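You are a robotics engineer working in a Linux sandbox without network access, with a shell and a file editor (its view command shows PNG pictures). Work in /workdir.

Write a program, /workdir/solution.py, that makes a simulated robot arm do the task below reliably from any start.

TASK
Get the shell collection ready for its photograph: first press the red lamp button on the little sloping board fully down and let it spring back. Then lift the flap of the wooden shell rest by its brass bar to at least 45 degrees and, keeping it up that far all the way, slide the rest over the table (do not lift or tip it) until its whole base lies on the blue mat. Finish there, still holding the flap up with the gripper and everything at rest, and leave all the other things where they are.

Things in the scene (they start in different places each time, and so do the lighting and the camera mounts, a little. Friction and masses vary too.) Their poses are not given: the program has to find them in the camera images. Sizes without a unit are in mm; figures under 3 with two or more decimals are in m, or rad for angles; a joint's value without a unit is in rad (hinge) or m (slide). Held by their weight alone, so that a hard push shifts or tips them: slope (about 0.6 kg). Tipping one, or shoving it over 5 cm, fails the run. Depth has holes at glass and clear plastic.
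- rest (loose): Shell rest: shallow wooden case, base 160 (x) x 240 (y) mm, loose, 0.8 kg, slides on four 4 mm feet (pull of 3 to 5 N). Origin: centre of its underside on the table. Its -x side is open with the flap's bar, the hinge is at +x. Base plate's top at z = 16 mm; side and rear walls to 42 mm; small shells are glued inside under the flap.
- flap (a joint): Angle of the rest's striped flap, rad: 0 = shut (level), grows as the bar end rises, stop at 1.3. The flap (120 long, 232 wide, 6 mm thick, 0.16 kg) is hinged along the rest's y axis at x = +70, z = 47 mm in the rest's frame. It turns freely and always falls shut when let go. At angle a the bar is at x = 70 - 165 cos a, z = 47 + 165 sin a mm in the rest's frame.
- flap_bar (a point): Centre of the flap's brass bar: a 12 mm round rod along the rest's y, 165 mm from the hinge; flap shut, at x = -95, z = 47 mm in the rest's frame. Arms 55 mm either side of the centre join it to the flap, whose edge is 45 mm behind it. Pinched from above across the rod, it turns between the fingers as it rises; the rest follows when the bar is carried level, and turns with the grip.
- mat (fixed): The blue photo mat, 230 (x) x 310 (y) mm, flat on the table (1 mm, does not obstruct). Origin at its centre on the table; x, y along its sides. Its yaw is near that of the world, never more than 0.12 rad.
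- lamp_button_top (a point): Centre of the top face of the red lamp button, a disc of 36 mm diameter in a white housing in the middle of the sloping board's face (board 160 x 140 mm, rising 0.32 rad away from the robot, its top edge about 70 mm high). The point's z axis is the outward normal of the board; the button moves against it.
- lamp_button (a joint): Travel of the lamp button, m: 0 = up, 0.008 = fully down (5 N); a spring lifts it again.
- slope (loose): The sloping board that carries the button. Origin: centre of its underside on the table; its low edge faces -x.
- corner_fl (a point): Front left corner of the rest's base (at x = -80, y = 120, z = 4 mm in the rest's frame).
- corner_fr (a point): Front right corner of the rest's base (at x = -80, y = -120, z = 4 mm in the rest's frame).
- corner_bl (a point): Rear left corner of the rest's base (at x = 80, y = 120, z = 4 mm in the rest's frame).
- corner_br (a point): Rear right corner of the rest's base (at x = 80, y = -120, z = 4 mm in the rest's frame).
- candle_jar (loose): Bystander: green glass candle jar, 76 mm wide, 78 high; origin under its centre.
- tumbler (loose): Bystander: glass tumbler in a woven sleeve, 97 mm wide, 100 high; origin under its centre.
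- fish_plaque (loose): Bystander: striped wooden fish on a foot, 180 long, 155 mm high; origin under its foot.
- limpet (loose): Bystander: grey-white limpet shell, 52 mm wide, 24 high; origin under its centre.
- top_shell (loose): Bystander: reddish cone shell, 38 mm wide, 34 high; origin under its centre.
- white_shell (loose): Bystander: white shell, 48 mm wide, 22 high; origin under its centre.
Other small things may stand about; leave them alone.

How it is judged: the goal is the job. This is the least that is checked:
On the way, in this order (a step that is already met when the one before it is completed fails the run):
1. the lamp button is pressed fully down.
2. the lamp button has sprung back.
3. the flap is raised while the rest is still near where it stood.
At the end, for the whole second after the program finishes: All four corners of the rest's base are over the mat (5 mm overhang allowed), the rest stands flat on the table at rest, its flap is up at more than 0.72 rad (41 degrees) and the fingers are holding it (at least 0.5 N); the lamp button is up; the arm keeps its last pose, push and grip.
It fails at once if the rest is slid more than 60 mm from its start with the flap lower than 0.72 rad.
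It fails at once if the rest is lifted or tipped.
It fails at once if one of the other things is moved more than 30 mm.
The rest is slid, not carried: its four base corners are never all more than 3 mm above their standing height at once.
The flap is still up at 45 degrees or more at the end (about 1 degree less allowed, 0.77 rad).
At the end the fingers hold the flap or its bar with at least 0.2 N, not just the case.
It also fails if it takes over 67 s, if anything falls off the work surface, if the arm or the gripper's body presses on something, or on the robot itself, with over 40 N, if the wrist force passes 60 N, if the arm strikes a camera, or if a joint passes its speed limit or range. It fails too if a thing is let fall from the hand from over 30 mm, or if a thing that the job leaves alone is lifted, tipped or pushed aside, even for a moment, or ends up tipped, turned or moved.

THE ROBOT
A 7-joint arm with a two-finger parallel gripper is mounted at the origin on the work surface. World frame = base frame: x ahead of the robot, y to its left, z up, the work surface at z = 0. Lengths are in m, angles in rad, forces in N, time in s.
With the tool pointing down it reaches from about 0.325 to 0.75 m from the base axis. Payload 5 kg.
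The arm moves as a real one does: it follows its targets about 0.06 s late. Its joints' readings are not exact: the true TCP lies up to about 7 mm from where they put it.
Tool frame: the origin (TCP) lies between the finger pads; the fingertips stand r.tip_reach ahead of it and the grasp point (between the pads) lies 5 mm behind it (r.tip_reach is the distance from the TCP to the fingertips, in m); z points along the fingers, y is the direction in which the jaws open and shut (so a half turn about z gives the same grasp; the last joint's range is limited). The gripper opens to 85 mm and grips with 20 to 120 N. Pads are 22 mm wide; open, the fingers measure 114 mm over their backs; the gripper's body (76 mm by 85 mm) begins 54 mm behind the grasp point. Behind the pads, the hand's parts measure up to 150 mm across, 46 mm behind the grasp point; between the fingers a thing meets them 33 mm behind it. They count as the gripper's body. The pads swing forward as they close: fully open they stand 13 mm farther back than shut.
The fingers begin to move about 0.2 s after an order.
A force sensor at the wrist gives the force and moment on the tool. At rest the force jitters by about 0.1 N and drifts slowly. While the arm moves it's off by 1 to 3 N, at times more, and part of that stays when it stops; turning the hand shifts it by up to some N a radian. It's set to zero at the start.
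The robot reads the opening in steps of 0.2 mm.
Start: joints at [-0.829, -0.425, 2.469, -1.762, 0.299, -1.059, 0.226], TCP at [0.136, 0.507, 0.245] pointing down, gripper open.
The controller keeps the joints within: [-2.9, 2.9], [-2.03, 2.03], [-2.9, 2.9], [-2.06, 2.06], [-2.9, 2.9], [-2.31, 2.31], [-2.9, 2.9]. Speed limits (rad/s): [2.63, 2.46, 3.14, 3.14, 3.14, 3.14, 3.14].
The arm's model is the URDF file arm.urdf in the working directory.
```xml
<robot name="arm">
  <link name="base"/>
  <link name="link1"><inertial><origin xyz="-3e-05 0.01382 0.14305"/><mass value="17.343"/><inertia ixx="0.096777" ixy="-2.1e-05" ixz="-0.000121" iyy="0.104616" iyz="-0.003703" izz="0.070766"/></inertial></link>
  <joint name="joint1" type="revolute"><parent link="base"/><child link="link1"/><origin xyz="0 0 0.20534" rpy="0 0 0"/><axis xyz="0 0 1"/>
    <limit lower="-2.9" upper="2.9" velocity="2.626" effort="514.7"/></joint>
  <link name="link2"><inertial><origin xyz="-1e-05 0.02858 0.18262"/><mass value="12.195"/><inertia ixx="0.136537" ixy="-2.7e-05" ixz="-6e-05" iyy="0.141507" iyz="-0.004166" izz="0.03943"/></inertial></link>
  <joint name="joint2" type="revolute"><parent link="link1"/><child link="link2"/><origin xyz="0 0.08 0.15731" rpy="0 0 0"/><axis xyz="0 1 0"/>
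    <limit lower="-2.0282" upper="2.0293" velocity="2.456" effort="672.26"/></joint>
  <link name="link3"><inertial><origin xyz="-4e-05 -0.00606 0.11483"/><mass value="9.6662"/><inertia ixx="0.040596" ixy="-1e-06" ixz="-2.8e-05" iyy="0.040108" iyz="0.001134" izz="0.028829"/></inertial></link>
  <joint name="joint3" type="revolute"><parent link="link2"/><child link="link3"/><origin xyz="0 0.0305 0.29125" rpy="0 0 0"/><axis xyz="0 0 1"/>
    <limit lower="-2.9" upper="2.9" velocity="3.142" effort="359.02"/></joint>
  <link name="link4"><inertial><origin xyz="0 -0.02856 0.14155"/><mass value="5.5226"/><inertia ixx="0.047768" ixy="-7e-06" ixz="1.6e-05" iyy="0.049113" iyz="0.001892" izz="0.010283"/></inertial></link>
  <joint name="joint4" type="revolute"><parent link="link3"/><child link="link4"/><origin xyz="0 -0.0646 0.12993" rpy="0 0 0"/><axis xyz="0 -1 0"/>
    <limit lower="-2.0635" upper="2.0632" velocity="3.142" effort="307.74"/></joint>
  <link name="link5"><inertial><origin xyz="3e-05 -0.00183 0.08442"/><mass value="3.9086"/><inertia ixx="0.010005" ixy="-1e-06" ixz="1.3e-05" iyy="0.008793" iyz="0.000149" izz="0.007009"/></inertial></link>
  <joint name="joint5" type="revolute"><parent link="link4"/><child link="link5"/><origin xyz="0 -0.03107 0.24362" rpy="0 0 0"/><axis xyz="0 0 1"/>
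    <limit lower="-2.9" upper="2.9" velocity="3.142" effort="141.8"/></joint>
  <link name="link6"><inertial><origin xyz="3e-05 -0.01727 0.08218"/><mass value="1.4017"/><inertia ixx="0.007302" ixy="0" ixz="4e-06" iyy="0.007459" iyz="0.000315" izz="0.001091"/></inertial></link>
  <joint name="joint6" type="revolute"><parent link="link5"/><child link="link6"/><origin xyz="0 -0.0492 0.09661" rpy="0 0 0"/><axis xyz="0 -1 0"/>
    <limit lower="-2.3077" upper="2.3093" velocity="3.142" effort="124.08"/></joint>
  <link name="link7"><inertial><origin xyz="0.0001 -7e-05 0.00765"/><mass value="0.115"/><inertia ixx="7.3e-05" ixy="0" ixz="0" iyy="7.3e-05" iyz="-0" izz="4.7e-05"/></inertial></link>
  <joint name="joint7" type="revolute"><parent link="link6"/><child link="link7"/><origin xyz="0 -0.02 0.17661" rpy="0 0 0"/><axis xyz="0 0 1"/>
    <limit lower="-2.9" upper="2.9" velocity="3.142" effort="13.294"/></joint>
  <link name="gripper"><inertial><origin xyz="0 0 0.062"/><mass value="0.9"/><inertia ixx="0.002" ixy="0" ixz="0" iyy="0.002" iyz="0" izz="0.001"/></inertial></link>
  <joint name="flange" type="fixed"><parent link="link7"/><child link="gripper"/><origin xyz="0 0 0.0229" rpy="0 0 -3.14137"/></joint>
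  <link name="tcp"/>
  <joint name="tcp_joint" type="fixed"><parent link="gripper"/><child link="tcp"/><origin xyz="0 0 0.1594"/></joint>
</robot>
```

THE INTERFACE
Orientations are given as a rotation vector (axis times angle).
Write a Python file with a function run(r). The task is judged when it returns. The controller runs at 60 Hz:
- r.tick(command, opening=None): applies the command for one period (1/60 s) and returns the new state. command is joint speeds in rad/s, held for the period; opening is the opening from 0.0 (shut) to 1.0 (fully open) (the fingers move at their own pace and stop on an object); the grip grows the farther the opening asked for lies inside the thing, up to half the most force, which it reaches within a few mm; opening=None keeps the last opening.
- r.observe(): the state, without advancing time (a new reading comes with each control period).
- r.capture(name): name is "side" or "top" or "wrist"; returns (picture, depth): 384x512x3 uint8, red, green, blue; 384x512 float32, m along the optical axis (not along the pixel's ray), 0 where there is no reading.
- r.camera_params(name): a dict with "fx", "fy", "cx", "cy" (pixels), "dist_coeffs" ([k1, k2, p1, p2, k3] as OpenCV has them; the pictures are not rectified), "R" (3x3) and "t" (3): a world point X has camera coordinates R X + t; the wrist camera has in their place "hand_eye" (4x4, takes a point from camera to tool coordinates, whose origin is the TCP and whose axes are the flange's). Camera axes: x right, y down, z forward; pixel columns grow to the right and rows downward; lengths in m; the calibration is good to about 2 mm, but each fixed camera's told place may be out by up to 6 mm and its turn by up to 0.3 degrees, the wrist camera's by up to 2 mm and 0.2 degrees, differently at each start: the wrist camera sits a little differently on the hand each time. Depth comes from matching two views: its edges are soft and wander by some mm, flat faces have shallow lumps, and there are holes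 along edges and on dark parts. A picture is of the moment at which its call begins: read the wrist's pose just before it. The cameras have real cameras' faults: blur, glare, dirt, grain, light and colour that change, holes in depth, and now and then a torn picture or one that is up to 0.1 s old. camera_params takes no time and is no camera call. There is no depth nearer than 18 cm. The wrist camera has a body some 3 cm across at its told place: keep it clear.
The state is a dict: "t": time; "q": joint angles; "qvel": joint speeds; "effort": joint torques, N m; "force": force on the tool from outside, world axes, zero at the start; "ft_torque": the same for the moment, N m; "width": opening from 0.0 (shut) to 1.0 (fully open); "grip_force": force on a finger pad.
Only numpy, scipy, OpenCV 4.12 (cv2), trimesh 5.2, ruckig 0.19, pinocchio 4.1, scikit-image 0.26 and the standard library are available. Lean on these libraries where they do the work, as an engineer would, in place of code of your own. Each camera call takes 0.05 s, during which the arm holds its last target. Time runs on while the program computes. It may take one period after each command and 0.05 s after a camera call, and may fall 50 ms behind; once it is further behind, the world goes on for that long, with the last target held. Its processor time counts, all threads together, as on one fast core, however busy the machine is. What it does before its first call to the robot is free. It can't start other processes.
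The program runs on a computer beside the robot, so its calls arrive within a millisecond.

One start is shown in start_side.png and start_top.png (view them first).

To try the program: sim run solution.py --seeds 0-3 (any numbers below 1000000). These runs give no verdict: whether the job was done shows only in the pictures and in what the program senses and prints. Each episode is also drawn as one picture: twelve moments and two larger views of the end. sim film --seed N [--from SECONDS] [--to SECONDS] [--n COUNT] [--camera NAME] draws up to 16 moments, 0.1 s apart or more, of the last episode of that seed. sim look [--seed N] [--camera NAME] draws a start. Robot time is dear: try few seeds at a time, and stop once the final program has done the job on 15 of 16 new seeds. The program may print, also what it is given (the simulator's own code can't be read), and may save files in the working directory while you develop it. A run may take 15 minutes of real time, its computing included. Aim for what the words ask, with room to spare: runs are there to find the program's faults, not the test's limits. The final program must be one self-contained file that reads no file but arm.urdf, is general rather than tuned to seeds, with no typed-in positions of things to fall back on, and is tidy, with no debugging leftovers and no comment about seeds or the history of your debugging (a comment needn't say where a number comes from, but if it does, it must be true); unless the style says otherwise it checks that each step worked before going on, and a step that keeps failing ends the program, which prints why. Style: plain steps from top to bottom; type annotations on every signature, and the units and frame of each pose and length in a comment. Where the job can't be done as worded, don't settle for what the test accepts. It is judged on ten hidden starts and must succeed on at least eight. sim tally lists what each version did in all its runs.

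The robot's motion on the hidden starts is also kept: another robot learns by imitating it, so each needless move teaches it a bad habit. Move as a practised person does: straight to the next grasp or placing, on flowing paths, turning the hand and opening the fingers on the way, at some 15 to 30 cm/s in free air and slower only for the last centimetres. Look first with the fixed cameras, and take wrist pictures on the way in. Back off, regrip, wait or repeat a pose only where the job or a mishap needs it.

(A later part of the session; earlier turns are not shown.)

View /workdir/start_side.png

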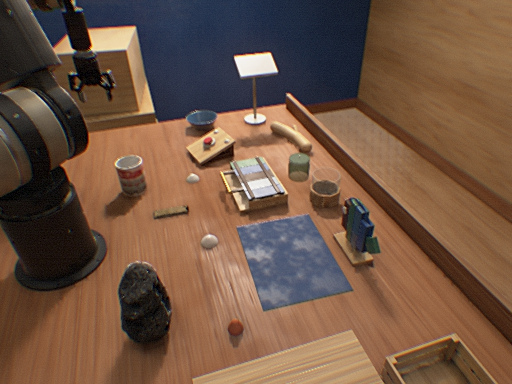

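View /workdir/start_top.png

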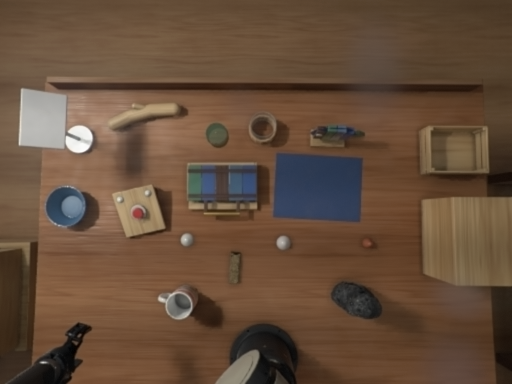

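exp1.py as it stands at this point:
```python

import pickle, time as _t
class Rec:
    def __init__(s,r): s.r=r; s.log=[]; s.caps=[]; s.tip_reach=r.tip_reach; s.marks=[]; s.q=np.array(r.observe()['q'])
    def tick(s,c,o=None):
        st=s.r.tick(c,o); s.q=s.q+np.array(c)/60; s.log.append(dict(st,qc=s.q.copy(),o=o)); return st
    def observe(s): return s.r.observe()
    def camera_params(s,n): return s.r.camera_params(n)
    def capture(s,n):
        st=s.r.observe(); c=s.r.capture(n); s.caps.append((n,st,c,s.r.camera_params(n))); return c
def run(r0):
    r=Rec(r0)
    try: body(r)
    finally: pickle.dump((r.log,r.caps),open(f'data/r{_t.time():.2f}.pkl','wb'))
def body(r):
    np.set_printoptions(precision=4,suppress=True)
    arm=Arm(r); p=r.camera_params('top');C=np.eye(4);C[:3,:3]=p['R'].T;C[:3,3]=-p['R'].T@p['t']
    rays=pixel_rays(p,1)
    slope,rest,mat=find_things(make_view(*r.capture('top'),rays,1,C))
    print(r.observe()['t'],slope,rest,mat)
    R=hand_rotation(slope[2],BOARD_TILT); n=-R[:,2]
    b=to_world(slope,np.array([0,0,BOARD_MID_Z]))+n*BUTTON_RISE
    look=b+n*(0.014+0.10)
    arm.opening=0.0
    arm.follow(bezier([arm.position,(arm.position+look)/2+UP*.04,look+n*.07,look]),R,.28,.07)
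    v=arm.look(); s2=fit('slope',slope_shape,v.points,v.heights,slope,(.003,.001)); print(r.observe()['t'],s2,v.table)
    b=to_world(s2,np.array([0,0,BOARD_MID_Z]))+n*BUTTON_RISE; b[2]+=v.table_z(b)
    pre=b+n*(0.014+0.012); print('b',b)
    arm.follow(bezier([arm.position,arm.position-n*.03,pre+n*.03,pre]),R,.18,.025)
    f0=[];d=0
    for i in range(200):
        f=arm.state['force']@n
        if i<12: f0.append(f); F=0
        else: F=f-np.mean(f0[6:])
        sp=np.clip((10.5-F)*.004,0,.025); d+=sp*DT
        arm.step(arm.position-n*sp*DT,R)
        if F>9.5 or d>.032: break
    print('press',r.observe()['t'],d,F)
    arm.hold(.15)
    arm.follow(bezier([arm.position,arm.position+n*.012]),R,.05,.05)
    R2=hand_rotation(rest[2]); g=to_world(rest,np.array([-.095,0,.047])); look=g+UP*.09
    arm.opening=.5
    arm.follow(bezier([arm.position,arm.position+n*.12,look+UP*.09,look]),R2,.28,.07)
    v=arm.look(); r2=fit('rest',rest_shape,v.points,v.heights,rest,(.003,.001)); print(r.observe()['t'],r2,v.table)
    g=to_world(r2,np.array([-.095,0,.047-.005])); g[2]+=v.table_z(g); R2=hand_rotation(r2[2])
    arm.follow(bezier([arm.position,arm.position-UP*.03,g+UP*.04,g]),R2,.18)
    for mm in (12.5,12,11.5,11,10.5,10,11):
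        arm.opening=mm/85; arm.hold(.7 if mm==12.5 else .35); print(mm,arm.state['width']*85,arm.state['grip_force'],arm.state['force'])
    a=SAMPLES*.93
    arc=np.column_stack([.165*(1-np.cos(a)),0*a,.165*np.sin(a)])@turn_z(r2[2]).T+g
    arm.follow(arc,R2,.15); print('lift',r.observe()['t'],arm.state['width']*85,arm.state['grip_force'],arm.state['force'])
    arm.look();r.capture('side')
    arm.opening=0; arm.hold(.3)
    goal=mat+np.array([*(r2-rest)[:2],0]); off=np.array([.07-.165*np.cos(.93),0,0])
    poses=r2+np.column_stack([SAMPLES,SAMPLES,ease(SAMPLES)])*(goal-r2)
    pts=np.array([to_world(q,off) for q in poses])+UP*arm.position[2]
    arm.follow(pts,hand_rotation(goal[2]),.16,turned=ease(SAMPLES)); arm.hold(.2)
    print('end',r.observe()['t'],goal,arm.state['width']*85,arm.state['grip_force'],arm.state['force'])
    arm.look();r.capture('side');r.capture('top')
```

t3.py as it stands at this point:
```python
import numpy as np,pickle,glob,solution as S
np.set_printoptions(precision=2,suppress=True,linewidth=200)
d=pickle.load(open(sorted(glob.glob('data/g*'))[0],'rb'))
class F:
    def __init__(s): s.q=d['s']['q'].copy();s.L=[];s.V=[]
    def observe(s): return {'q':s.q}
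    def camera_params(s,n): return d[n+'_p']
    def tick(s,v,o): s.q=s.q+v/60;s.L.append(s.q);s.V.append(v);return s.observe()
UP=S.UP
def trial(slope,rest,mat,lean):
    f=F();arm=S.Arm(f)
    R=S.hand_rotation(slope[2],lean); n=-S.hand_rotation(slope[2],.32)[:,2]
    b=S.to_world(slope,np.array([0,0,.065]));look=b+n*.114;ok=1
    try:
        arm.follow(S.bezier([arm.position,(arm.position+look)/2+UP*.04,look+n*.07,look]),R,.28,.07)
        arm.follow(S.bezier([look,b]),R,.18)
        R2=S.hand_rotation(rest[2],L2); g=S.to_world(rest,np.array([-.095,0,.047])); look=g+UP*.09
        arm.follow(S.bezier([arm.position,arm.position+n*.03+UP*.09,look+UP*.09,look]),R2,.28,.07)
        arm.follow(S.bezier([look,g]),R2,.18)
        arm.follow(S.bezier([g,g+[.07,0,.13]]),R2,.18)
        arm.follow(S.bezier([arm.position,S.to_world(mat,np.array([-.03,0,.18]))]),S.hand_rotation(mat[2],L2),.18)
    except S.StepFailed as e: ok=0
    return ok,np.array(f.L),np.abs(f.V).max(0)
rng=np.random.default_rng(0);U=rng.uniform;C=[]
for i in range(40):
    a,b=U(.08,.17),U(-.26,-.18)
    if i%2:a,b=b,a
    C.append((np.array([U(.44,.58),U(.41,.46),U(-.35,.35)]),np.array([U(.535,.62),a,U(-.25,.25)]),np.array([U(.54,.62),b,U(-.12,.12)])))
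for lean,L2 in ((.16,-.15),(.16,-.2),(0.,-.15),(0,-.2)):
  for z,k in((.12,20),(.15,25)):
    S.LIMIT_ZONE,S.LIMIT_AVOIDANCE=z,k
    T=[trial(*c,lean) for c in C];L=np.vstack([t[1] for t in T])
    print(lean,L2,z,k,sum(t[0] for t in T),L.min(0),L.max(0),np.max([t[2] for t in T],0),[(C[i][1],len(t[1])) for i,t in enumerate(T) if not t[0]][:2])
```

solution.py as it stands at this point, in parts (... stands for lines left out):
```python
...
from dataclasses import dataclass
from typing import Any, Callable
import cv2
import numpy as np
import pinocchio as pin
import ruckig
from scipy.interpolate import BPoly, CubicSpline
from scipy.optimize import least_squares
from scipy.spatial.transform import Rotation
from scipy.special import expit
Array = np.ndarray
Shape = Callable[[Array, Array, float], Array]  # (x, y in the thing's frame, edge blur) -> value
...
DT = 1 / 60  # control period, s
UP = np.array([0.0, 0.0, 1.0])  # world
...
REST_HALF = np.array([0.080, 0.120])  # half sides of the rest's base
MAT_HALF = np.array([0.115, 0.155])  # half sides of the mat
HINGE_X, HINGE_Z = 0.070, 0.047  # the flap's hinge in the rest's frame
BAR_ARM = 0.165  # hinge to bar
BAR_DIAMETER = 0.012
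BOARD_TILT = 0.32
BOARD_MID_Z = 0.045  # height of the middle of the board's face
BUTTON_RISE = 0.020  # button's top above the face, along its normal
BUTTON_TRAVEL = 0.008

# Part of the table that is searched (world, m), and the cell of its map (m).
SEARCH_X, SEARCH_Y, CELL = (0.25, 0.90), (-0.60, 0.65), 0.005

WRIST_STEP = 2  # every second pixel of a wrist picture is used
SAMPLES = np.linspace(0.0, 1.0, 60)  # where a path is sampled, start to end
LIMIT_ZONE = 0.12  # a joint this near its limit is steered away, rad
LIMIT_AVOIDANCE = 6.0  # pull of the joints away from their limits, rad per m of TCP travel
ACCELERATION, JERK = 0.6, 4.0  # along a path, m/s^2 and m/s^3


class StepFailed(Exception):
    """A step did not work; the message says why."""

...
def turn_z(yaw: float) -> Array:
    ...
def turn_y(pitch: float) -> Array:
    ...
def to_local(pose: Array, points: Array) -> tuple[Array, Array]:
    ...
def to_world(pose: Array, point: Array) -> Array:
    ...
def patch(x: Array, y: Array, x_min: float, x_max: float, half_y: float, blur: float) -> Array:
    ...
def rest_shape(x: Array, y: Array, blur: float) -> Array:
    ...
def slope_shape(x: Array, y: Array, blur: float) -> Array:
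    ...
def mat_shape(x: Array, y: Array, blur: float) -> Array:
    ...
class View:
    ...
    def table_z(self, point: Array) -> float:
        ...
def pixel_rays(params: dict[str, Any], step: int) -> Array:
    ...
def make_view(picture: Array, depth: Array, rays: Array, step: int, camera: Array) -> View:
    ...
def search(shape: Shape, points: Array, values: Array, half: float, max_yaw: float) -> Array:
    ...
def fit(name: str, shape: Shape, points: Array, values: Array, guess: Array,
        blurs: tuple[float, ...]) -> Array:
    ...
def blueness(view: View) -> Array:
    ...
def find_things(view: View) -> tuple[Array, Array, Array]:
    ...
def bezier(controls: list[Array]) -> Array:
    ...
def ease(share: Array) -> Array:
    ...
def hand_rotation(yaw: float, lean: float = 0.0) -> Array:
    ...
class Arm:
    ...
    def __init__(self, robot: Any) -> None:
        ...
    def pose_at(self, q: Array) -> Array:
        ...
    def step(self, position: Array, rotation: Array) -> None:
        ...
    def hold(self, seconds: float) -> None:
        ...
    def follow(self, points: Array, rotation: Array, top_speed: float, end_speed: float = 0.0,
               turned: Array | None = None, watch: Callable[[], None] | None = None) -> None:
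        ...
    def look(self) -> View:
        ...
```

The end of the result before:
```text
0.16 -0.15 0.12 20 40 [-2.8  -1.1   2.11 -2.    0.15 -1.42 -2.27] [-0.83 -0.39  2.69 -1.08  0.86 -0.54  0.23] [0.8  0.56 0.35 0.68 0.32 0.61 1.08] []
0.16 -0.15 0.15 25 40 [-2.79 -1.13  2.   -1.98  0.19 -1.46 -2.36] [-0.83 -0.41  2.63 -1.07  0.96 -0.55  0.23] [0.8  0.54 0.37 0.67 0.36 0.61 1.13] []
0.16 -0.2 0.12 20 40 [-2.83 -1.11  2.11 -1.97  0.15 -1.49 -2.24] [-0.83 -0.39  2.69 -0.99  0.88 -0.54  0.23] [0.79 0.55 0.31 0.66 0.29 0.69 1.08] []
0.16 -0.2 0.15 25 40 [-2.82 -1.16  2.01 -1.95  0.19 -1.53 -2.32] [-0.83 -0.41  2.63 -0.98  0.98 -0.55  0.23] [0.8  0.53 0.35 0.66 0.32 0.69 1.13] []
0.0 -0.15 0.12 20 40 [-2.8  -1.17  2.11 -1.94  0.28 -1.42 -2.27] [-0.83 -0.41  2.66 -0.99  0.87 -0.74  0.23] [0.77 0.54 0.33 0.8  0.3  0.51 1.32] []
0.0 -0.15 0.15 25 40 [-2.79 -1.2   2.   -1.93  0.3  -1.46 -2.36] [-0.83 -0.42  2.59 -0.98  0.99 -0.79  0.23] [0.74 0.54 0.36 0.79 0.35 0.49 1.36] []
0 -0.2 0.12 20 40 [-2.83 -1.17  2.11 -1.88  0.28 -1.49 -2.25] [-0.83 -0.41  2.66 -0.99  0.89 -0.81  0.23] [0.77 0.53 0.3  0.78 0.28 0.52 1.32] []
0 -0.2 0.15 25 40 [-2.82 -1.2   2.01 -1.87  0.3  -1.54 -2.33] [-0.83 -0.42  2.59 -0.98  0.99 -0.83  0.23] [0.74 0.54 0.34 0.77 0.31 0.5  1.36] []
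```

```bash
cd /workdir; sed -i 's/LIMIT_AVOIDANCE = 6.0/LIMIT_AVOIDANCE = 30.0/' solution.py
python - <<'E'
s=open('exp1.py').read()
s=s.replace("R=hand_rotation(slope[2],BOARD_TILT); n=-R[:,2]","R=hand_rotation(slope[2],.12); n=-hand_rotation(slope[2],BOARD_TILT)[:,2]")
s=s.replace("hand_rotation(rest[2])","hand_rotation(rest[2],-.15)").replace("hand_rotation(r2[2])","hand_rotation(r2[2],-.15)").replace("hand_rotation(goal[2])","hand_rotation(goal[2],-.15)")
s=s.replace("arm.position+n*.12","arm.position+n*.03+UP*.09")
open('exp1.py','w').write(s)
E
cat solution.py exp1.py > x.py; sim run x.py --seeds 0; ls pics data
```

```text
seed 0: ran (15.3 s, 0.05 s of it while the program computed)
  peaks (forces smoothed over 0.04 s; joint_speed as a share of its limit): {'wrist_N': 38.22, 'joint_speed': 0.29}
  printed:
    0.1 [0.5572 0.4389 0.2214] [ 0.5891  0.0977 -0.2009] [ 0.5987 -0.1908  0.0551]
    2.1167 [0.5565 0.4367 0.2065] [0.0002 0.0063 0.0022]
    b [0.5503 0.4353 0.069 ]
    press 3.5167 0.015582122057659612 15.474036879143828
    5.9 [ 0.5917  0.0979 -0.1869] [0.0022 0.0049 0.0018]
    12.5 12.556908665105386 0.05411813850514591 [-0.3473  0.1821  0.0419]
    12 11.95175644028103 1.2018387479474768 [-2.3786  0.7482  0.9768]
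    11.5 11.649180327868853 6.298610866069794 [-2.6437  0.7065  2.2207]
    11 11.346604215456676 14.138544201850891 [-2.817   0.661   3.3689]
    10.5 11.044028103044496 22.777981460094452 [-2.9164  0.5745  4.5421]
    10 10.741451990632319 31.84965491294861 [-2.991   0.5123  5.8145]
    11 11.044028103044496 19.983608722686768 [-2.9676  0.5566  4.2332]
    lift 10.9833 11.044028103044496 17.429578006267548 [-0.6576  1.2211 -1.3046]
    end 13.85 [ 0.6013 -0.1906  0.0551] 9.531147540983607 58.64754259586334 [-0.9537 -0.9402 -2.1168]
seed 0 drawn, picture: /workdir/pics/film_13_0.png
1 run
data:
g1799214996.122.pkl
g1799214996.347.pkl
g1799214997.487.pkl
g1799214998.711.pkl
g1799215016.386.pkl
g1799215019.876.pkl
g1799215021.353.pkl
g1799215023.252.pkl
g1799215041.102.pkl
g1799215044.495.pkl
g1799215045.355.pkl
g1799215047.407.pkl
r1799215575.77.pkl

pics:
a.png
b.png
film_13_0.png
look_1.png
look_2.png
look_3.png
look_4.png
look_5.png
```

View /workdir/pics/film_13_0.png

```bash
cd /workdir; cat > an.py <<'E'
import numpy as np,pickle,glob,cv2,sys,pinocchio as pin,solution as S
np.set_printoptions(precision=2,suppress=True,linewidth=200)
m=pin.buildModelFromUrdf('arm.urdf');dt=m.createData();fid=m.getFrameId('tcp')
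def fk(q): pin.framesForwardKinematics(m,dt,q);return dt.oMf[fid].homogeneous.copy()
def load(i=-1): return pickle.load(open(sorted(glob.glob('data/r*'))[i],'rb'))
def trace(log,a,b,k=1):
    for s in [s for s in log if a<=s['t']<=b][::k]:
        print(f"{s['t']:.2f}",fk(s['q'])[:3,3]*1e3,(fk(s['qc'])[:3,3]-fk(s['q'])[:3,3])*1e3,s['force'],s['ft_torque'],f"{s['width']*85:.1f} {s['grip_force']:.1f}")
def hmap(c):
    n,st,(im,dep),p=c
    if n=='wrist':C=fk(st['q'])@p['hand_eye']
    else:C=np.eye(4);C[:3,:3]=p['R'].T;C[:3,3]=-p['R'].T@p['t']
    X=((S.pixel_rays(p,1)*dep.reshape(-1,1))@C[:3,:3].T+C[:3,3]).reshape(384,512,3)
    h=cv2.applyColorMap(np.clip((X[...,2]+.01)/.15*255,0,255).astype('u1'),cv2.COLORMAP_TURBO);h[dep==0]=0
    return np.hstack([im[...,::-1],h]),C,X
E
python - <<'E'
from an import *
log,caps=load()
trace(log,2.0,2.3);print();trace(log,2.85,4.2);print();trace(log,9.4,14,5)
o=[hmap(c)[0] for c in caps]
cv2.imwrite('pics/a.png',np.vstack([np.hstack(o[i:i+2]) for i in range(0,8,2)]))
E
```

View /workdir/pics/a.png

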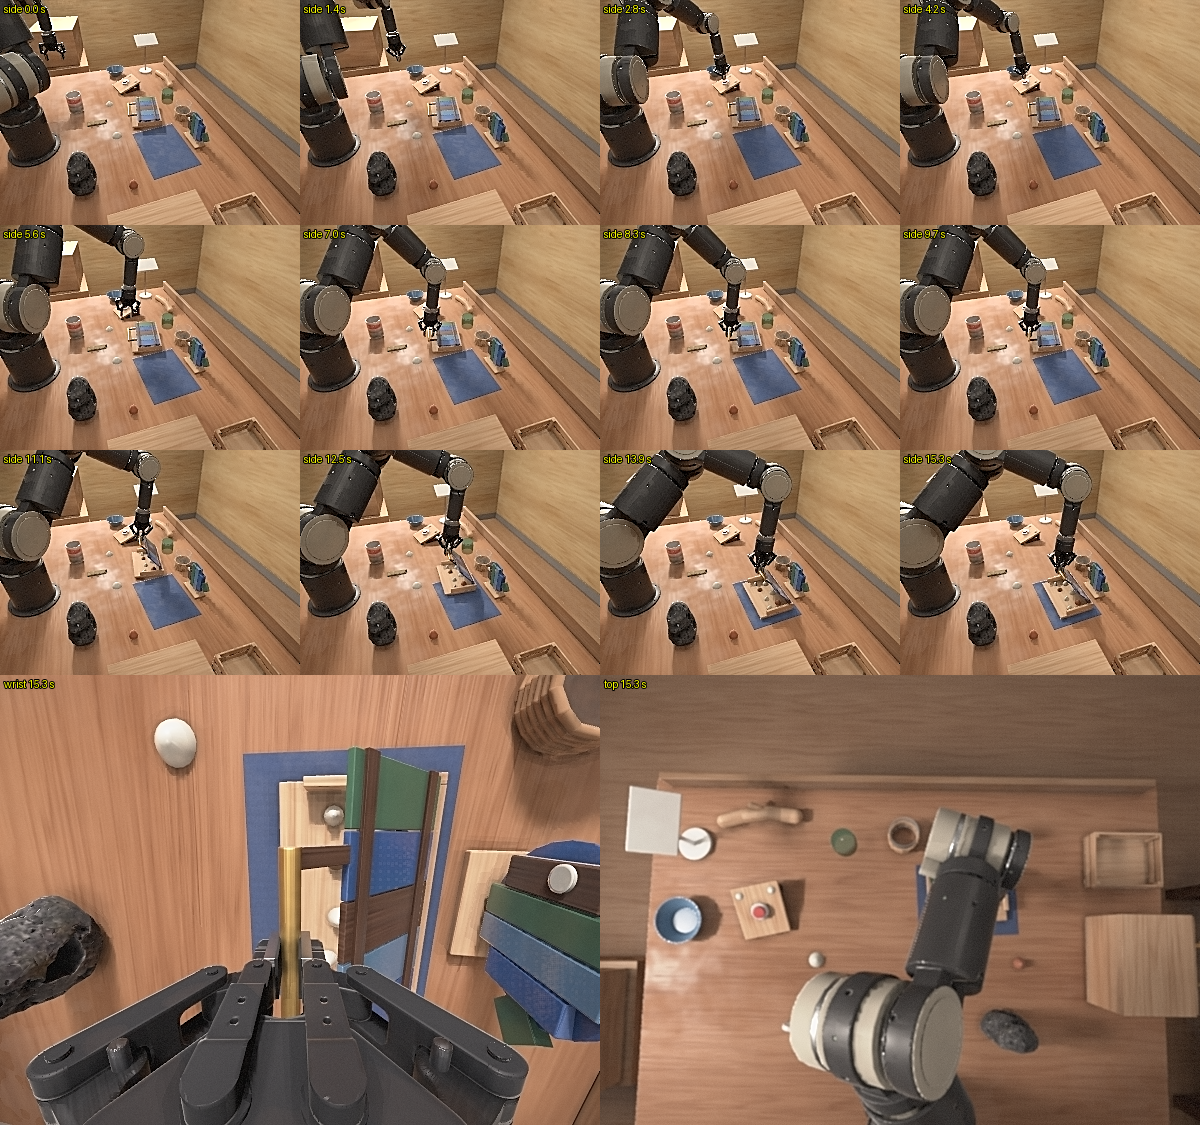

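```text
2.00 [516.56 422.91 177.75] [-2.16  6.5  -1.03] [-0.65 -0.43 -0.69] [-0.02  0.08  0.  ] 0.0 0.0
2.02 [516.98 423.22 176.24] [-2.07  6.24 -0.7 ] [-0.78 -0.34 -0.6 ] [-0.03  0.1   0.  ] 0.0 0.0
2.03 [517.23 423.66 174.9 ] [-1.88  5.87 -0.49] [-0.29 -0.04 -0.64] [-0.04  0.1  -0.01] 0.0 0.0
2.05 [517.35 424.23 173.73] [-1.59  5.36 -0.43] [-0.22 -0.31 -0.62] [-0.04  0.1   0.01] 0.0 0.0
2.07 [517.38 424.89 172.71] [-1.25  4.78 -0.51] [-0.94 -0.66 -0.98] [-0.04  0.1   0.01] 0.0 0.0
2.13 [516.99 427.48 170.23] [-0.51  2.27  0.87] [-1.21  0.37 -0.81] [ 0.    0.12 -0.  ] 0.0 0.0
2.15 [516.8  427.91 170.06] [ 0.04  1.92 -0.07] [-1.45  0.22 -0.94] [-0.02  0.12 -0.  ] 0.0 0.0
2.17 [516.64 428.41 170.01] [ 0.57  1.5  -1.16] [-1.49 -0.25 -0.52] [-0.04  0.13 -0.01] 0.0 0.0
2.18 [516.55 429.05 170.01] [ 1.05  0.93 -2.36] [-1.78 -0.21 -0.21] [-0.04  0.13 -0.01] 0.0 0.0
2.20 [516.54 429.84 170.01] [ 1.48  0.22 -3.62] [-2.07 -0.24  0.13] [-0.03  0.15  0.  ] 0.0 0.0
2.22 [516.63 430.75 169.98] [ 1.83 -0.59 -4.93] [-2.08 -0.57  0.24] [-0.04  0.14  0.  ] 0.0 0.0
2.23 [516.79 431.71 169.85] [ 2.14 -1.47 -6.24] [-1.71  0.2   0.49] [-0.    0.14  0.01] 0.0 0.0
2.25 [517.01 432.66 169.58] [ 2.44 -2.32 -7.54] [-1.52  0.15  0.88] [-0.02  0.15  0.02] 0.0 0.0
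2.27 [517.31 433.53 169.14] [ 2.7 -3.1 -8.8] [-1.76  0.33  1.  ] [-0.    0.15  0.01] 0.0 0.0
2.28 [517.67 434.3  168.5 ] [  2.95  -3.77 -10.  ] [-1.3   0.86  1.01] [0.01 0.14 0.01] 0.0 0.0
2.30 [518.1  434.95 167.61] [  3.18  -4.31 -11.11] [-1.69  0.87  1.16] [0.   0.13 0.01] 0.0 0.0

2.85 [541.86 431.55  92.21] [0.38 1.96 1.86] [-1.16 -0.55 -0.48] [-0.03  0.12  0.01] 0.0 0.0
2.87 [542.03 431.91  92.25] [0.34 1.63 1.43] [-1.3  -0.47 -0.42] [-0.04  0.12  0.  ] 0.0 0.0
2.88 [542.18 432.31  92.41] [0.32 1.25 0.88] [-1.04 -0.4  -0.33] [-0.03  0.1   0.01] 0.0 0.0
2.90 [542.31 432.77  92.65] [0.32 0.83 0.24] [-0.89 -0.33 -0.2 ] [-0.01  0.13  0.01] 0.0 0.0
2.92 [542.43 433.25  92.94] [ 0.32  0.37 -0.44] [-0.81  0.05 -0.31] [-0.02  0.12  0.  ] 0.0 0.0
2.93 [542.55 433.76  93.26] [ 0.33 -0.1  -1.16] [-0.94  0.25 -0.13] [-0.01  0.12 -0.  ] 0.0 0.0
2.95 [542.67 434.25  93.58] [ 0.34 -0.57 -1.88] [-0.97  0.1   0.26] [-0.01  0.1  -0.01] 0.0 0.0
2.97 [542.8  434.74  93.88] [ 0.34 -1.03 -2.57] [-1.09  0.28  0.32] [-0.    0.12 -0.  ] 0.0 0.0
2.98 [542.92 435.21  94.14] [ 0.34 -1.47 -3.23] [-1.25 -0.05  0.19] [-0.    0.11  0.  ] 0.0 0.0
3.00 [543.05 435.64  94.33] [ 0.34 -1.87 -3.82] [-1.38 -0.35  0.1 ] [-0.   0.1  0. ] 0.0 0.0
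3.02 [543.19 436.    94.44] [ 0.33 -2.2  -4.32] [-1.47 -0.37  0.34] [-0.    0.12 -0.  ] 0.0 0.0
3.03 [543.32 436.31  94.47] [ 0.33 -2.49 -4.74] [-1.   -0.09  0.13] [-0.02  0.12  0.  ] 0.0 0.0
3.05 [543.45 436.57  94.42] [ 0.32 -2.71 -5.09] [-0.95  0.01  0.18] [-0.02  0.1   0.01] 0.0 0.0
3.07 [543.59 436.75  94.28] [ 0.31 -2.86 -5.35] [-0.88  0.27  0.1 ] [-0.02  0.1  -0.  ] 0.0 0.0
3.08 [543.72 436.88  94.06] [ 0.31 -2.97 -5.52] [-0.8   0.38  0.1 ] [-0.01  0.1   0.  ] 0.0 0.0
3.10 [543.87 436.93  93.74] [ 0.29 -2.99 -5.6 ] [-0.88  0.43  0.2 ] [-0.01  0.12  0.  ] 0.0 0.0
3.12 [544.   436.94  93.33] [ 0.28 -2.97 -5.59] [-0.94  0.09 -0.04] [-0.01  0.12 -0.  ] 0.0 0.0
3.13 [544.14 436.89  92.85] [ 0.27 -2.89 -5.5 ] [-1.25 -0.07  0.02] [-0.02  0.12  0.01] 0.0 0.0
3.15 [544.29 436.79  92.29] [ 0.25 -2.76 -5.33] [-1.1  -0.06 -0.16] [-0.02  0.12 -0.  ] 0.0 0.0
3.17 [544.42 436.64  91.66] [ 0.25 -2.58 -5.09] [-1.31  0.04 -0.24] [-0.02  0.1  -0.  ] 0.0 0.0
3.18 [544.56 436.47  90.97] [ 0.24 -2.39 -4.81] [-1.28 -0.2  -0.05] [-0.03  0.12 -0.  ] 0.0 0.0
3.20 [544.69 436.27  90.25] [ 0.24 -2.16 -4.48] [-1.46 -0.17  0.07] [-0.01  0.12  0.  ] 0.0 0.0
3.22 [544.82 436.05  89.49] [ 0.24 -1.91 -4.12] [-1.32 -0.29  0.37] [-0.02  0.12  0.01] 0.0 0.0
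3.23 [544.94 435.82  88.71] [ 0.24 -1.65 -3.73] [-1.   -0.22 -0.11] [-0.02  0.12  0.  ] 0.0 0.0
3.25 [545.07 435.61  87.93] [ 0.24 -1.41 -3.35] [-0.99  1.08  1.87] [0.24 0.05 0.04] 0.0 0.8
3.27 [545.22 435.44  87.17] [ 0.22 -1.21 -2.98] [-1.05  1.5   2.44] [0.29 0.02 0.04] 0.0 0.9
3.28 [545.38 435.3   86.43] [ 0.19 -1.05 -2.64] [-1.02  1.75  2.38] [0.34 0.03 0.05] 0.0 1.1
3.30 [545.54 435.19  85.71] [ 0.15 -0.9  -2.32] [-1.03  2.    2.43] [0.39 0.01 0.06] 0.0 1.2
3.32 [545.68 435.11  85.03] [ 0.14 -0.79 -2.03] [-0.76  1.85  3.  ] [ 0.44 -0.01  0.06] 0.0 1.4
3.33 [545.84 435.03  84.38] [ 0.11 -0.68 -1.77] [-0.76  2.42  3.15] [ 0.49 -0.05  0.06] 0.0 1.5
3.35 [545.97 434.97  83.77] [ 0.1  -0.6  -1.56] [-0.94  2.27  3.85] [ 0.52 -0.07  0.07] 0.0 1.7
3.37 [546.11 434.92  83.19] [ 0.1  -0.52 -1.38] [-0.86  2.4   3.94] [ 0.57 -0.11  0.08] 0.0 1.8
3.38 [546.25 434.87  82.66] [ 0.08 -0.44 -1.24] [-0.52  2.54  4.1 ] [ 0.5  -0.16  0.08] 0.0 1.9
3.40 [546.38 434.84  82.16] [ 0.08 -0.38 -1.14] [-0.75  2.49  4.77] [ 0.52 -0.16  0.07] 0.0 2.0
3.42 [546.51 434.83  81.7 ] [ 0.08 -0.34 -1.08] [-0.79  2.81  4.88] [ 0.57 -0.18  0.08] 0.0 2.1
3.43 [546.64 434.83  81.27] [ 0.08 -0.31 -1.04] [-0.69  2.76  5.  ] [ 0.54 -0.16  0.07] 0.0 2.2
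3.45 [546.76 434.83  80.88] [ 0.08 -0.29 -1.04] [-0.83  2.9   5.41] [ 0.57 -0.16  0.08] 0.0 2.3
3.47 [546.89 434.86  80.52] [ 0.07 -0.29 -1.05] [-1.01  3.2   5.45] [ 0.6  -0.13  0.09] 0.0 2.4
3.48 [547.02 434.9   80.17] [ 0.06 -0.3  -1.07] [-1.49  3.13  7.94] [ 0.57 -0.12  0.08] 0.0 3.7
3.50 [547.17 434.96  79.89] [-0.02 -0.34 -1.  ] [-3.16  2.68 16.08] [0.52 0.02 0.07] -0.0 7.9
3.52 [547.33 435.01  79.66] [-0.18 -0.4  -0.77] [-5.56  1.73 23.71] [0.39 0.29 0.05] -0.0 12.0
3.53 [547.47 435.06  79.47] [-0.32 -0.44 -0.59] [-7.63  1.14 30.23] [0.29 0.53 0.05] -0.0 15.5
3.55 [547.58 435.09  79.33] [-0.42 -0.47 -0.45] [-9.74  0.27 35.09] [0.19 0.79 0.04] -0.0 18.1
3.57 [547.67 435.12  79.25] [-0.52 -0.51 -0.36] [-11.5   -0.44  38.09] [0.09 1.05 0.03] -0.0 19.8
3.58 [547.72 435.15  79.21] [-0.57 -0.54 -0.32] [-12.63  -1.09  39.32] [-0.05  1.24  0.02] -0.0 20.5
3.60 [547.75 435.17  79.21] [-0.6  -0.56 -0.32] [-13.32  -1.59  38.92] [-0.17  1.35  0.  ] -0.0 20.5
3.62 [547.76 435.18  79.24] [-0.6  -0.57 -0.35] [-13.35  -2.17  37.9 ] [-0.27  1.39 -0.  ] -0.0 20.0
3.63 [547.75 435.2   79.28] [-0.6  -0.58 -0.39] [-13.31  -2.83  36.26] [-0.41  1.41 -0.03] -0.0 19.3
3.65 [547.75 435.23  79.33] [-0.6  -0.62 -0.44] [-13.28  -3.46  34.25] [-0.54  1.48 -0.05] -0.0 18.3
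3.67 [547.77 435.26  79.41] [-0.62 -0.65 -0.52] [-10.02  -3.11  31.54] [-0.49  0.94 -0.04] -0.0 16.5
3.68 [547.77 435.29  79.48] [-0.63 -0.67 -0.59] [-9.99 -3.74 28.96] [-0.61  0.98 -0.07] -0.0 15.2
3.70 [547.77 435.32  79.54] [-0.63 -0.7  -0.64] [-9.99 -4.55 26.71] [-0.78  1.04 -0.08] -0.0 14.2
3.72 [547.78 435.36  79.61] [-0.65 -0.75 -0.65] [-8.44 -4.01 24.29] [-0.7   0.8  -0.08] -0.0 12.9
3.73 [547.79 435.39  79.68] [-0.7  -0.79 -0.62] [-7.37 -3.88 22.3 ] [-0.69  0.67 -0.08] -0.0 11.7
3.75 [547.8  435.41  79.72] [-0.75 -0.82 -0.51] [-7.37 -4.31 20.79] [-0.77  0.71 -0.09] -0.0 11.1
3.77 [547.79 435.42  79.76] [-0.82 -0.85 -0.31] [-7.4  -4.84 19.57] [-0.88  0.74 -0.1 ] -0.0 10.5
3.78 [547.8  435.44  79.81] [-0.93 -0.89 -0.03] [-5.97 -3.61 18.34] [-0.62  0.52 -0.08] -0.0 9.6
3.80 [547.78 435.43  79.85] [-1.06 -0.91  0.36] [-5.82 -3.35 17.15] [-0.58  0.5  -0.08] -0.0 9.0
3.82 [547.75 435.39  79.89] [-1.2  -0.91  0.84] [-5.15 -2.34 15.46] [-0.43  0.48 -0.04] -0.0 8.2
3.83 [547.7  435.33  79.98] [-1.34 -0.89  1.35] [-4.47 -0.86 12.93] [-0.11  0.39 -0.01] -0.0 6.8
3.85 [547.61 435.23  80.11] [-1.47 -0.84  1.89] [-3.18  1.1   9.2 ] [0.25 0.24 0.05] -0.0 4.8
3.87 [547.49 435.11  80.31] [-1.58 -0.78  2.4 ] [-1.7   2.79  4.51] [0.55 0.08 0.09] -0.0 2.4
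3.88 [547.36 435.    80.61] [-1.68 -0.72  2.84] [-0.95  3.46  4.57] [ 0.68 -0.04  0.1 ] 0.0 2.3
3.90 [547.19 434.85  80.98] [-1.76 -0.62  3.22] [-0.77  2.71  4.19] [ 0.56 -0.08  0.08] 0.0 2.2
3.92 [547.01 434.65  81.46] [-1.83 -0.48  3.51] [-0.71  3.22  3.89] [ 0.59 -0.1   0.08] 0.0 2.1
3.93 [546.82 434.46  82.05] [-1.88 -0.34  3.68] [-1.31  3.07  3.58] [ 0.53 -0.06  0.07] 0.0 2.0
3.95 [546.61 434.25  82.7 ] [-1.91 -0.19  3.78] [-1.11  2.76  3.45] [ 0.51 -0.03  0.06] 0.0 1.8
3.97 [546.36 434.09  83.43] [-1.91 -0.08  3.81] [-1.23  2.47  3.01] [ 0.49 -0.01  0.07] 0.0 1.6
3.98 [546.12 433.93  84.22] [-1.91  0.02  3.78] [-1.39  2.57  3.15] [0.47 0.03 0.07] 0.0 1.5
4.00 [545.84 433.81  85.07] [-1.88  0.08  3.69] [-1.59  2.62  2.41] [0.44 0.04 0.06] 0.0 1.3
4.02 [545.55 433.74  85.97] [-1.84  0.11  3.55] [-1.38  2.72  2.25] [0.4  0.06 0.05] 0.0 1.1
4.03 [545.25 433.66  86.88] [-1.78  0.13  3.39] [-1.52  1.79  1.82] [0.3  0.08 0.04] 0.0 0.8
4.05 [544.94 433.62  87.83] [-1.54  0.15  3.27] [-1.1   1.14  1.01] [0.2  0.08 0.03] 0.0 0.6
4.07 [544.62 433.59  88.79] [-1.28  0.15  3.16] [-1.3  -0.21  0.19] [-0.02  0.13 -0.02] 0.0 0.0
4.08 [544.29 433.6   89.78] [-1.03  0.09  3.05] [-1.08 -0.54 -0.29] [-0.03  0.12  0.  ] 0.0 0.0
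4.10 [543.99 433.65  90.81] [-0.81 -0.02  2.96] [-1.16 -0.38 -0.33] [-0.02  0.12 -0.  ] 0.0 0.0
4.12 [543.72 433.76  91.85] [-0.62 -0.2   2.91] [-0.95 -0.59 -0.26] [-0.03  0.12  0.  ] 0.0 0.0
4.13 [543.49 433.9   92.93] [-0.48 -0.45  2.93] [-1.15 -0.99 -0.32] [-0.04  0.13  0.01] 0.0 0.0
4.15 [543.28 434.03  94.01] [-0.38 -0.71  3.04] [-1.18  0.17 -0.34] [ 0.02  0.12 -0.  ] 0.0 0.0
4.17 [543.11 434.1   95.11] [-0.33 -0.96  3.26] [-1.43 -0.12 -0.39] [0.01 0.12 0.01] 0.0 0.0
4.18 [542.93 434.11  96.23] [-0.29 -1.19  3.6 ] [-1.16 -0.25 -0.52] [-0.01  0.12 -0.  ] 0.0 0.0
4.20 [542.77 434.04  97.39] [-0.29 -1.41  4.04] [-0.93  0.08 -0.1 ] [0.   0.12 0.01] 0.0 0.0

9.40 [499.68 117.53  47.93] [-1.28 -1.99 -2.52] [-2.88  0.48  5.83] [ 0.04  0.57 -0.12] 10.7 31.9
9.48 [499.67 117.53  47.93] [-1.28 -1.99 -2.52] [-2.91  0.54  4.2 ] [ 0.04  0.51 -0.1 ] 11.0 20.0
9.57 [499.68 117.53  47.93] [-1.28 -1.99 -2.52] [-2.95  0.54  4.29] [ 0.04  0.52 -0.1 ] 11.0 20.0
9.65 [499.68 117.53  47.93] [-1.28 -1.99 -1.87] [-3.5   0.52  3.83] [ 0.06  0.59 -0.1 ] 11.0 20.0
9.73 [499.7  117.29  48.48] [-1.26 -1.76  0.92] [ 0.98  0.83 -1.47] [ 0.09 -0.29 -0.1 ] 11.0 19.5
9.82 [498.85 116.21  51.83] [-0.07 -0.74  4.93] [ 0.71  1.32 -2.38] [ 0.21 -0.19 -0.03] 11.0 19.2
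9.90 [498.68 114.85  59.9 ] [1.19 0.42 7.65] [-0.67  1.01 -3.24] [0.17 0.   0.  ] 11.0 19.1
9.98 [500.29 114.8   72.23] [1.64 0.07 7.45] [-1.97 -0.38 -2.97] [-0.16  0.16  0.01] 11.0 18.9
10.07 [503.61 115.69  86.03] [ 1.31 -1.38  5.69] [-0.9  -0.6  -2.61] [-0.23  0.16 -0.03] 11.0 18.9
10.15 [507.39 116.15  99.16] [ 1.38 -2.57  4.33] [-0.84 -0.34 -2.36] [-0.26  0.15 -0.04] 11.0 18.8
10.23 [511.58 115.68 111.18] [ 1.91 -2.99  3.74] [-2.08 -0.9  -1.71] [-0.32  0.21 -0.03] 11.0 18.7
10.32 [516.4  115.09 122.4 ] [ 2.64 -3.46  3.58] [-1.68 -1.7  -1.79] [-0.28  0.26 -0.04] 11.0 18.6
10.40 [522.01 114.27 133.1 ] [ 3.37 -3.83  3.47] [-2.28 -0.32 -1.22] [-0.2   0.36 -0.08] 11.0 18.5
10.48 [528.53 113.12 143.44] [ 3.97 -4.03  3.2 ] [-1.76 -0.38 -0.99] [-0.11  0.37 -0.08] 11.0 18.4
10.57 [535.94 111.74 153.41] [ 4.4  -4.13  2.74] [-2.25 -0.69 -0.91] [-0.11  0.43 -0.07] 11.0 18.2
10.65 [544.12 110.26 163.06] [ 4.57 -4.23  1.81] [-2.2  -0.66 -0.16] [-0.1   0.46 -0.06] 11.0 18.0
10.73 [552.66 108.57 171.56] [ 3.58 -3.96  0.18] [-1.77  0.16 -0.16] [ 0.05  0.41 -0.07] 11.0 17.8
10.82 [559.89 106.46 177.29] [ 1.34 -2.8  -1.44] [-1.41  0.54 -0.45] [ 0.2   0.3  -0.05] 11.0 17.5
10.90 [563.88 104.24 179.43] [-0.58 -0.98 -1.98] [-0.61  1.38 -0.89] [ 0.28  0.24 -0.  ] 11.0 17.4
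10.98 [564.54 102.73 179.04] [-0.94  0.48 -1.37] [-0.66  1.22 -1.3 ] [0.26 0.15 0.02] 11.0 17.4
11.17 [563.94 103.52 178.44] [-0.34 -0.3  -0.77] [-0.59 -1.11 -2.75] [-0.2  -0.05  0.04] 11.0 17.3
11.25 [563.81 103.82 178.35] [-0.21 -0.6  -0.67] [-0.45 -1.28 -2.52] [-0.24 -0.03  0.02] 11.0 17.3
11.33 [563.75 103.9  178.3 ] [-0.15 -0.69 -0.62] [-1.61 -0.74 -1.81] [-0.11  0.18  0.01] 9.5 58.7
11.42 [563.73 103.95 178.27] [-0.13 -0.77 -0.6 ] [-1.28 -1.56 -2.02] [-0.24  0.14  0.02] 9.5 58.7
11.50 [563.72 103.96 178.26] [-0.08 -1.81 -0.58] [-1.3  -0.83 -2.12] [-0.16  0.14  0.02] 9.5 58.7
11.58 [563.75 103.1  178.17] [ 0.02 -5.11 -0.5 ] [-0.5   2.82 -1.69] [ 0.42  0.04 -0.07] 9.5 58.7
11.67 [563.56  98.17 177.77] [ 0.48 -8.49 -0.09] [-0.61  2.99 -1.09] [0.54 0.03 0.01] 9.5 58.7
11.75 [563.81  87.93 177.42] [  0.59 -10.05   0.25] [-0.28  2.29 -1.22] [ 0.5  -0.02  0.01] 9.5 58.7
11.83 [564.37  73.73 177.58] [ 0.43 -9.07  0.1 ] [-0.83  1.7  -2.08] [ 0.38 -0.01  0.01] 9.5 58.7
11.92 [565.13  58.32 178.11] [ 0.07 -6.97 -0.43] [ 0.5   1.28 -1.58] [ 0.29  0.01 -0.  ] 9.5 58.6
12.00 [565.66  43.95 178.46] [-0.08 -5.92 -0.78] [-0.12  0.81 -2.79] [ 0.26  0.03 -0.01] 9.5 58.6
12.08 [566.01  30.62 178.5 ] [-0.05 -5.89 -0.82] [-0.13  1.93 -2.  ] [ 0.33  0.04 -0.01] 9.5 58.6
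12.17 [566.32  17.53 178.43] [ 0.01 -6.12 -0.75] [-0.61  1.66 -2.75] [ 0.32  0.03 -0.02] 9.5 58.6
12.25 [566.45   4.26 178.28] [ 0.25 -6.15 -0.61] [-0.44  2.76 -1.99] [ 0.34  0.   -0.  ] 9.5 58.7
12.33 [566.24  -9.3  178.07] [ 0.84 -5.91 -0.4 ] [-0.45  2.04 -1.23] [ 0.31  0.   -0.01] 9.5 58.7
12.42 [566.55 -22.61 178.21] [ 0.92 -5.91 -0.54] [-1.44  2.58 -2.21] [ 0.3   0.04 -0.01] 9.5 58.6
12.50 [567.17 -35.85 178.46] [ 0.69 -5.98 -0.78] [-0.78  2.51 -2.54] [ 0.29  0.05 -0.01] 9.5 58.6
12.58 [567.83 -49.16 178.56] [ 0.43 -5.98 -0.88] [-0.56  2.11 -2.56] [ 0.29  0.06 -0.03] 9.5 58.6
12.67 [568.38 -62.49 178.54] [ 0.28 -5.96 -0.86] [-1.25  1.45 -2.52] [ 0.28  0.02 -0.02] 9.5 58.6
12.75 [568.69 -75.79 178.52] [ 0.38 -5.97 -0.84] [-1.54  1.54 -1.5 ] [ 0.29  0.04 -0.01] 9.5 58.6
12.83 [569.05 -89.1  178.49] [ 0.44 -5.97 -0.82] [-1.37  1.77 -1.69] [ 0.27  0.03 -0.  ] 9.5 58.6
12.92 [ 569.42 -102.39  178.5 ] [ 0.49 -5.99 -0.82] [-0.83  1.3  -2.53] [ 0.27  0.03 -0.01] 9.5 58.6
13.00 [ 569.81 -115.69  178.52] [ 0.54 -6.   -0.85] [-0.55  1.25 -2.05] [ 0.28  0.03 -0.02] 9.5 58.6
13.08 [ 570.21 -128.99  178.55] [ 0.58 -6.01 -0.87] [-0.06  1.85 -1.97] [0.27 0.03 0.  ] 9.5 58.6
13.17 [ 570.6  -142.29  178.58] [ 0.63 -6.01 -0.9 ] [-1.38  1.62 -1.84] [0.28 0.05 0.  ] 9.5 58.6
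13.25 [ 571.   -155.53  178.58] [ 0.68 -6.08 -0.9 ] [-0.94  1.86 -2.4 ] [ 0.26  0.03 -0.01] 9.5 58.6
13.33 [ 571.36 -168.38  178.37] [ 0.74 -5.87 -0.7 ] [-0.9   1.83 -2.2 ] [ 0.28  0.02 -0.01] 9.5 58.6
13.42 [ 571.58 -180.85  178.21] [ 0.84 -3.28 -0.53] [-0.56  1.84 -1.82] [0.23 0.01 0.01] 9.5 58.7
13.50 [ 571.48 -190.67  177.77] [ 1.14  0.73 -0.09] [-1.19  0.85 -1.54] [0.16 0.01 0.01] 9.5 58.7
13.58 [ 571.3  -195.13  177.06] [1.39 3.14 0.62] [-1.3   0.5  -0.83] [0.19 0.06 0.02] 9.5 58.8
13.67 [ 571.5  -194.96  176.92] [1.19 2.78 0.75] [-1.24 -2.16 -0.81] [-0.38  0.08  0.04] 9.5 58.8
13.75 [ 572.33 -193.08  177.52] [0.35 0.9  0.16] [-0.82 -1.32 -1.73] [-0.3  -0.01 -0.04] 9.5 58.7
13.83 [ 573.24 -191.41  178.31] [-0.55 -0.77 -0.64] [-1.15 -1.27 -2.28] [-0.24  0.   -0.05] 9.5 58.7
```

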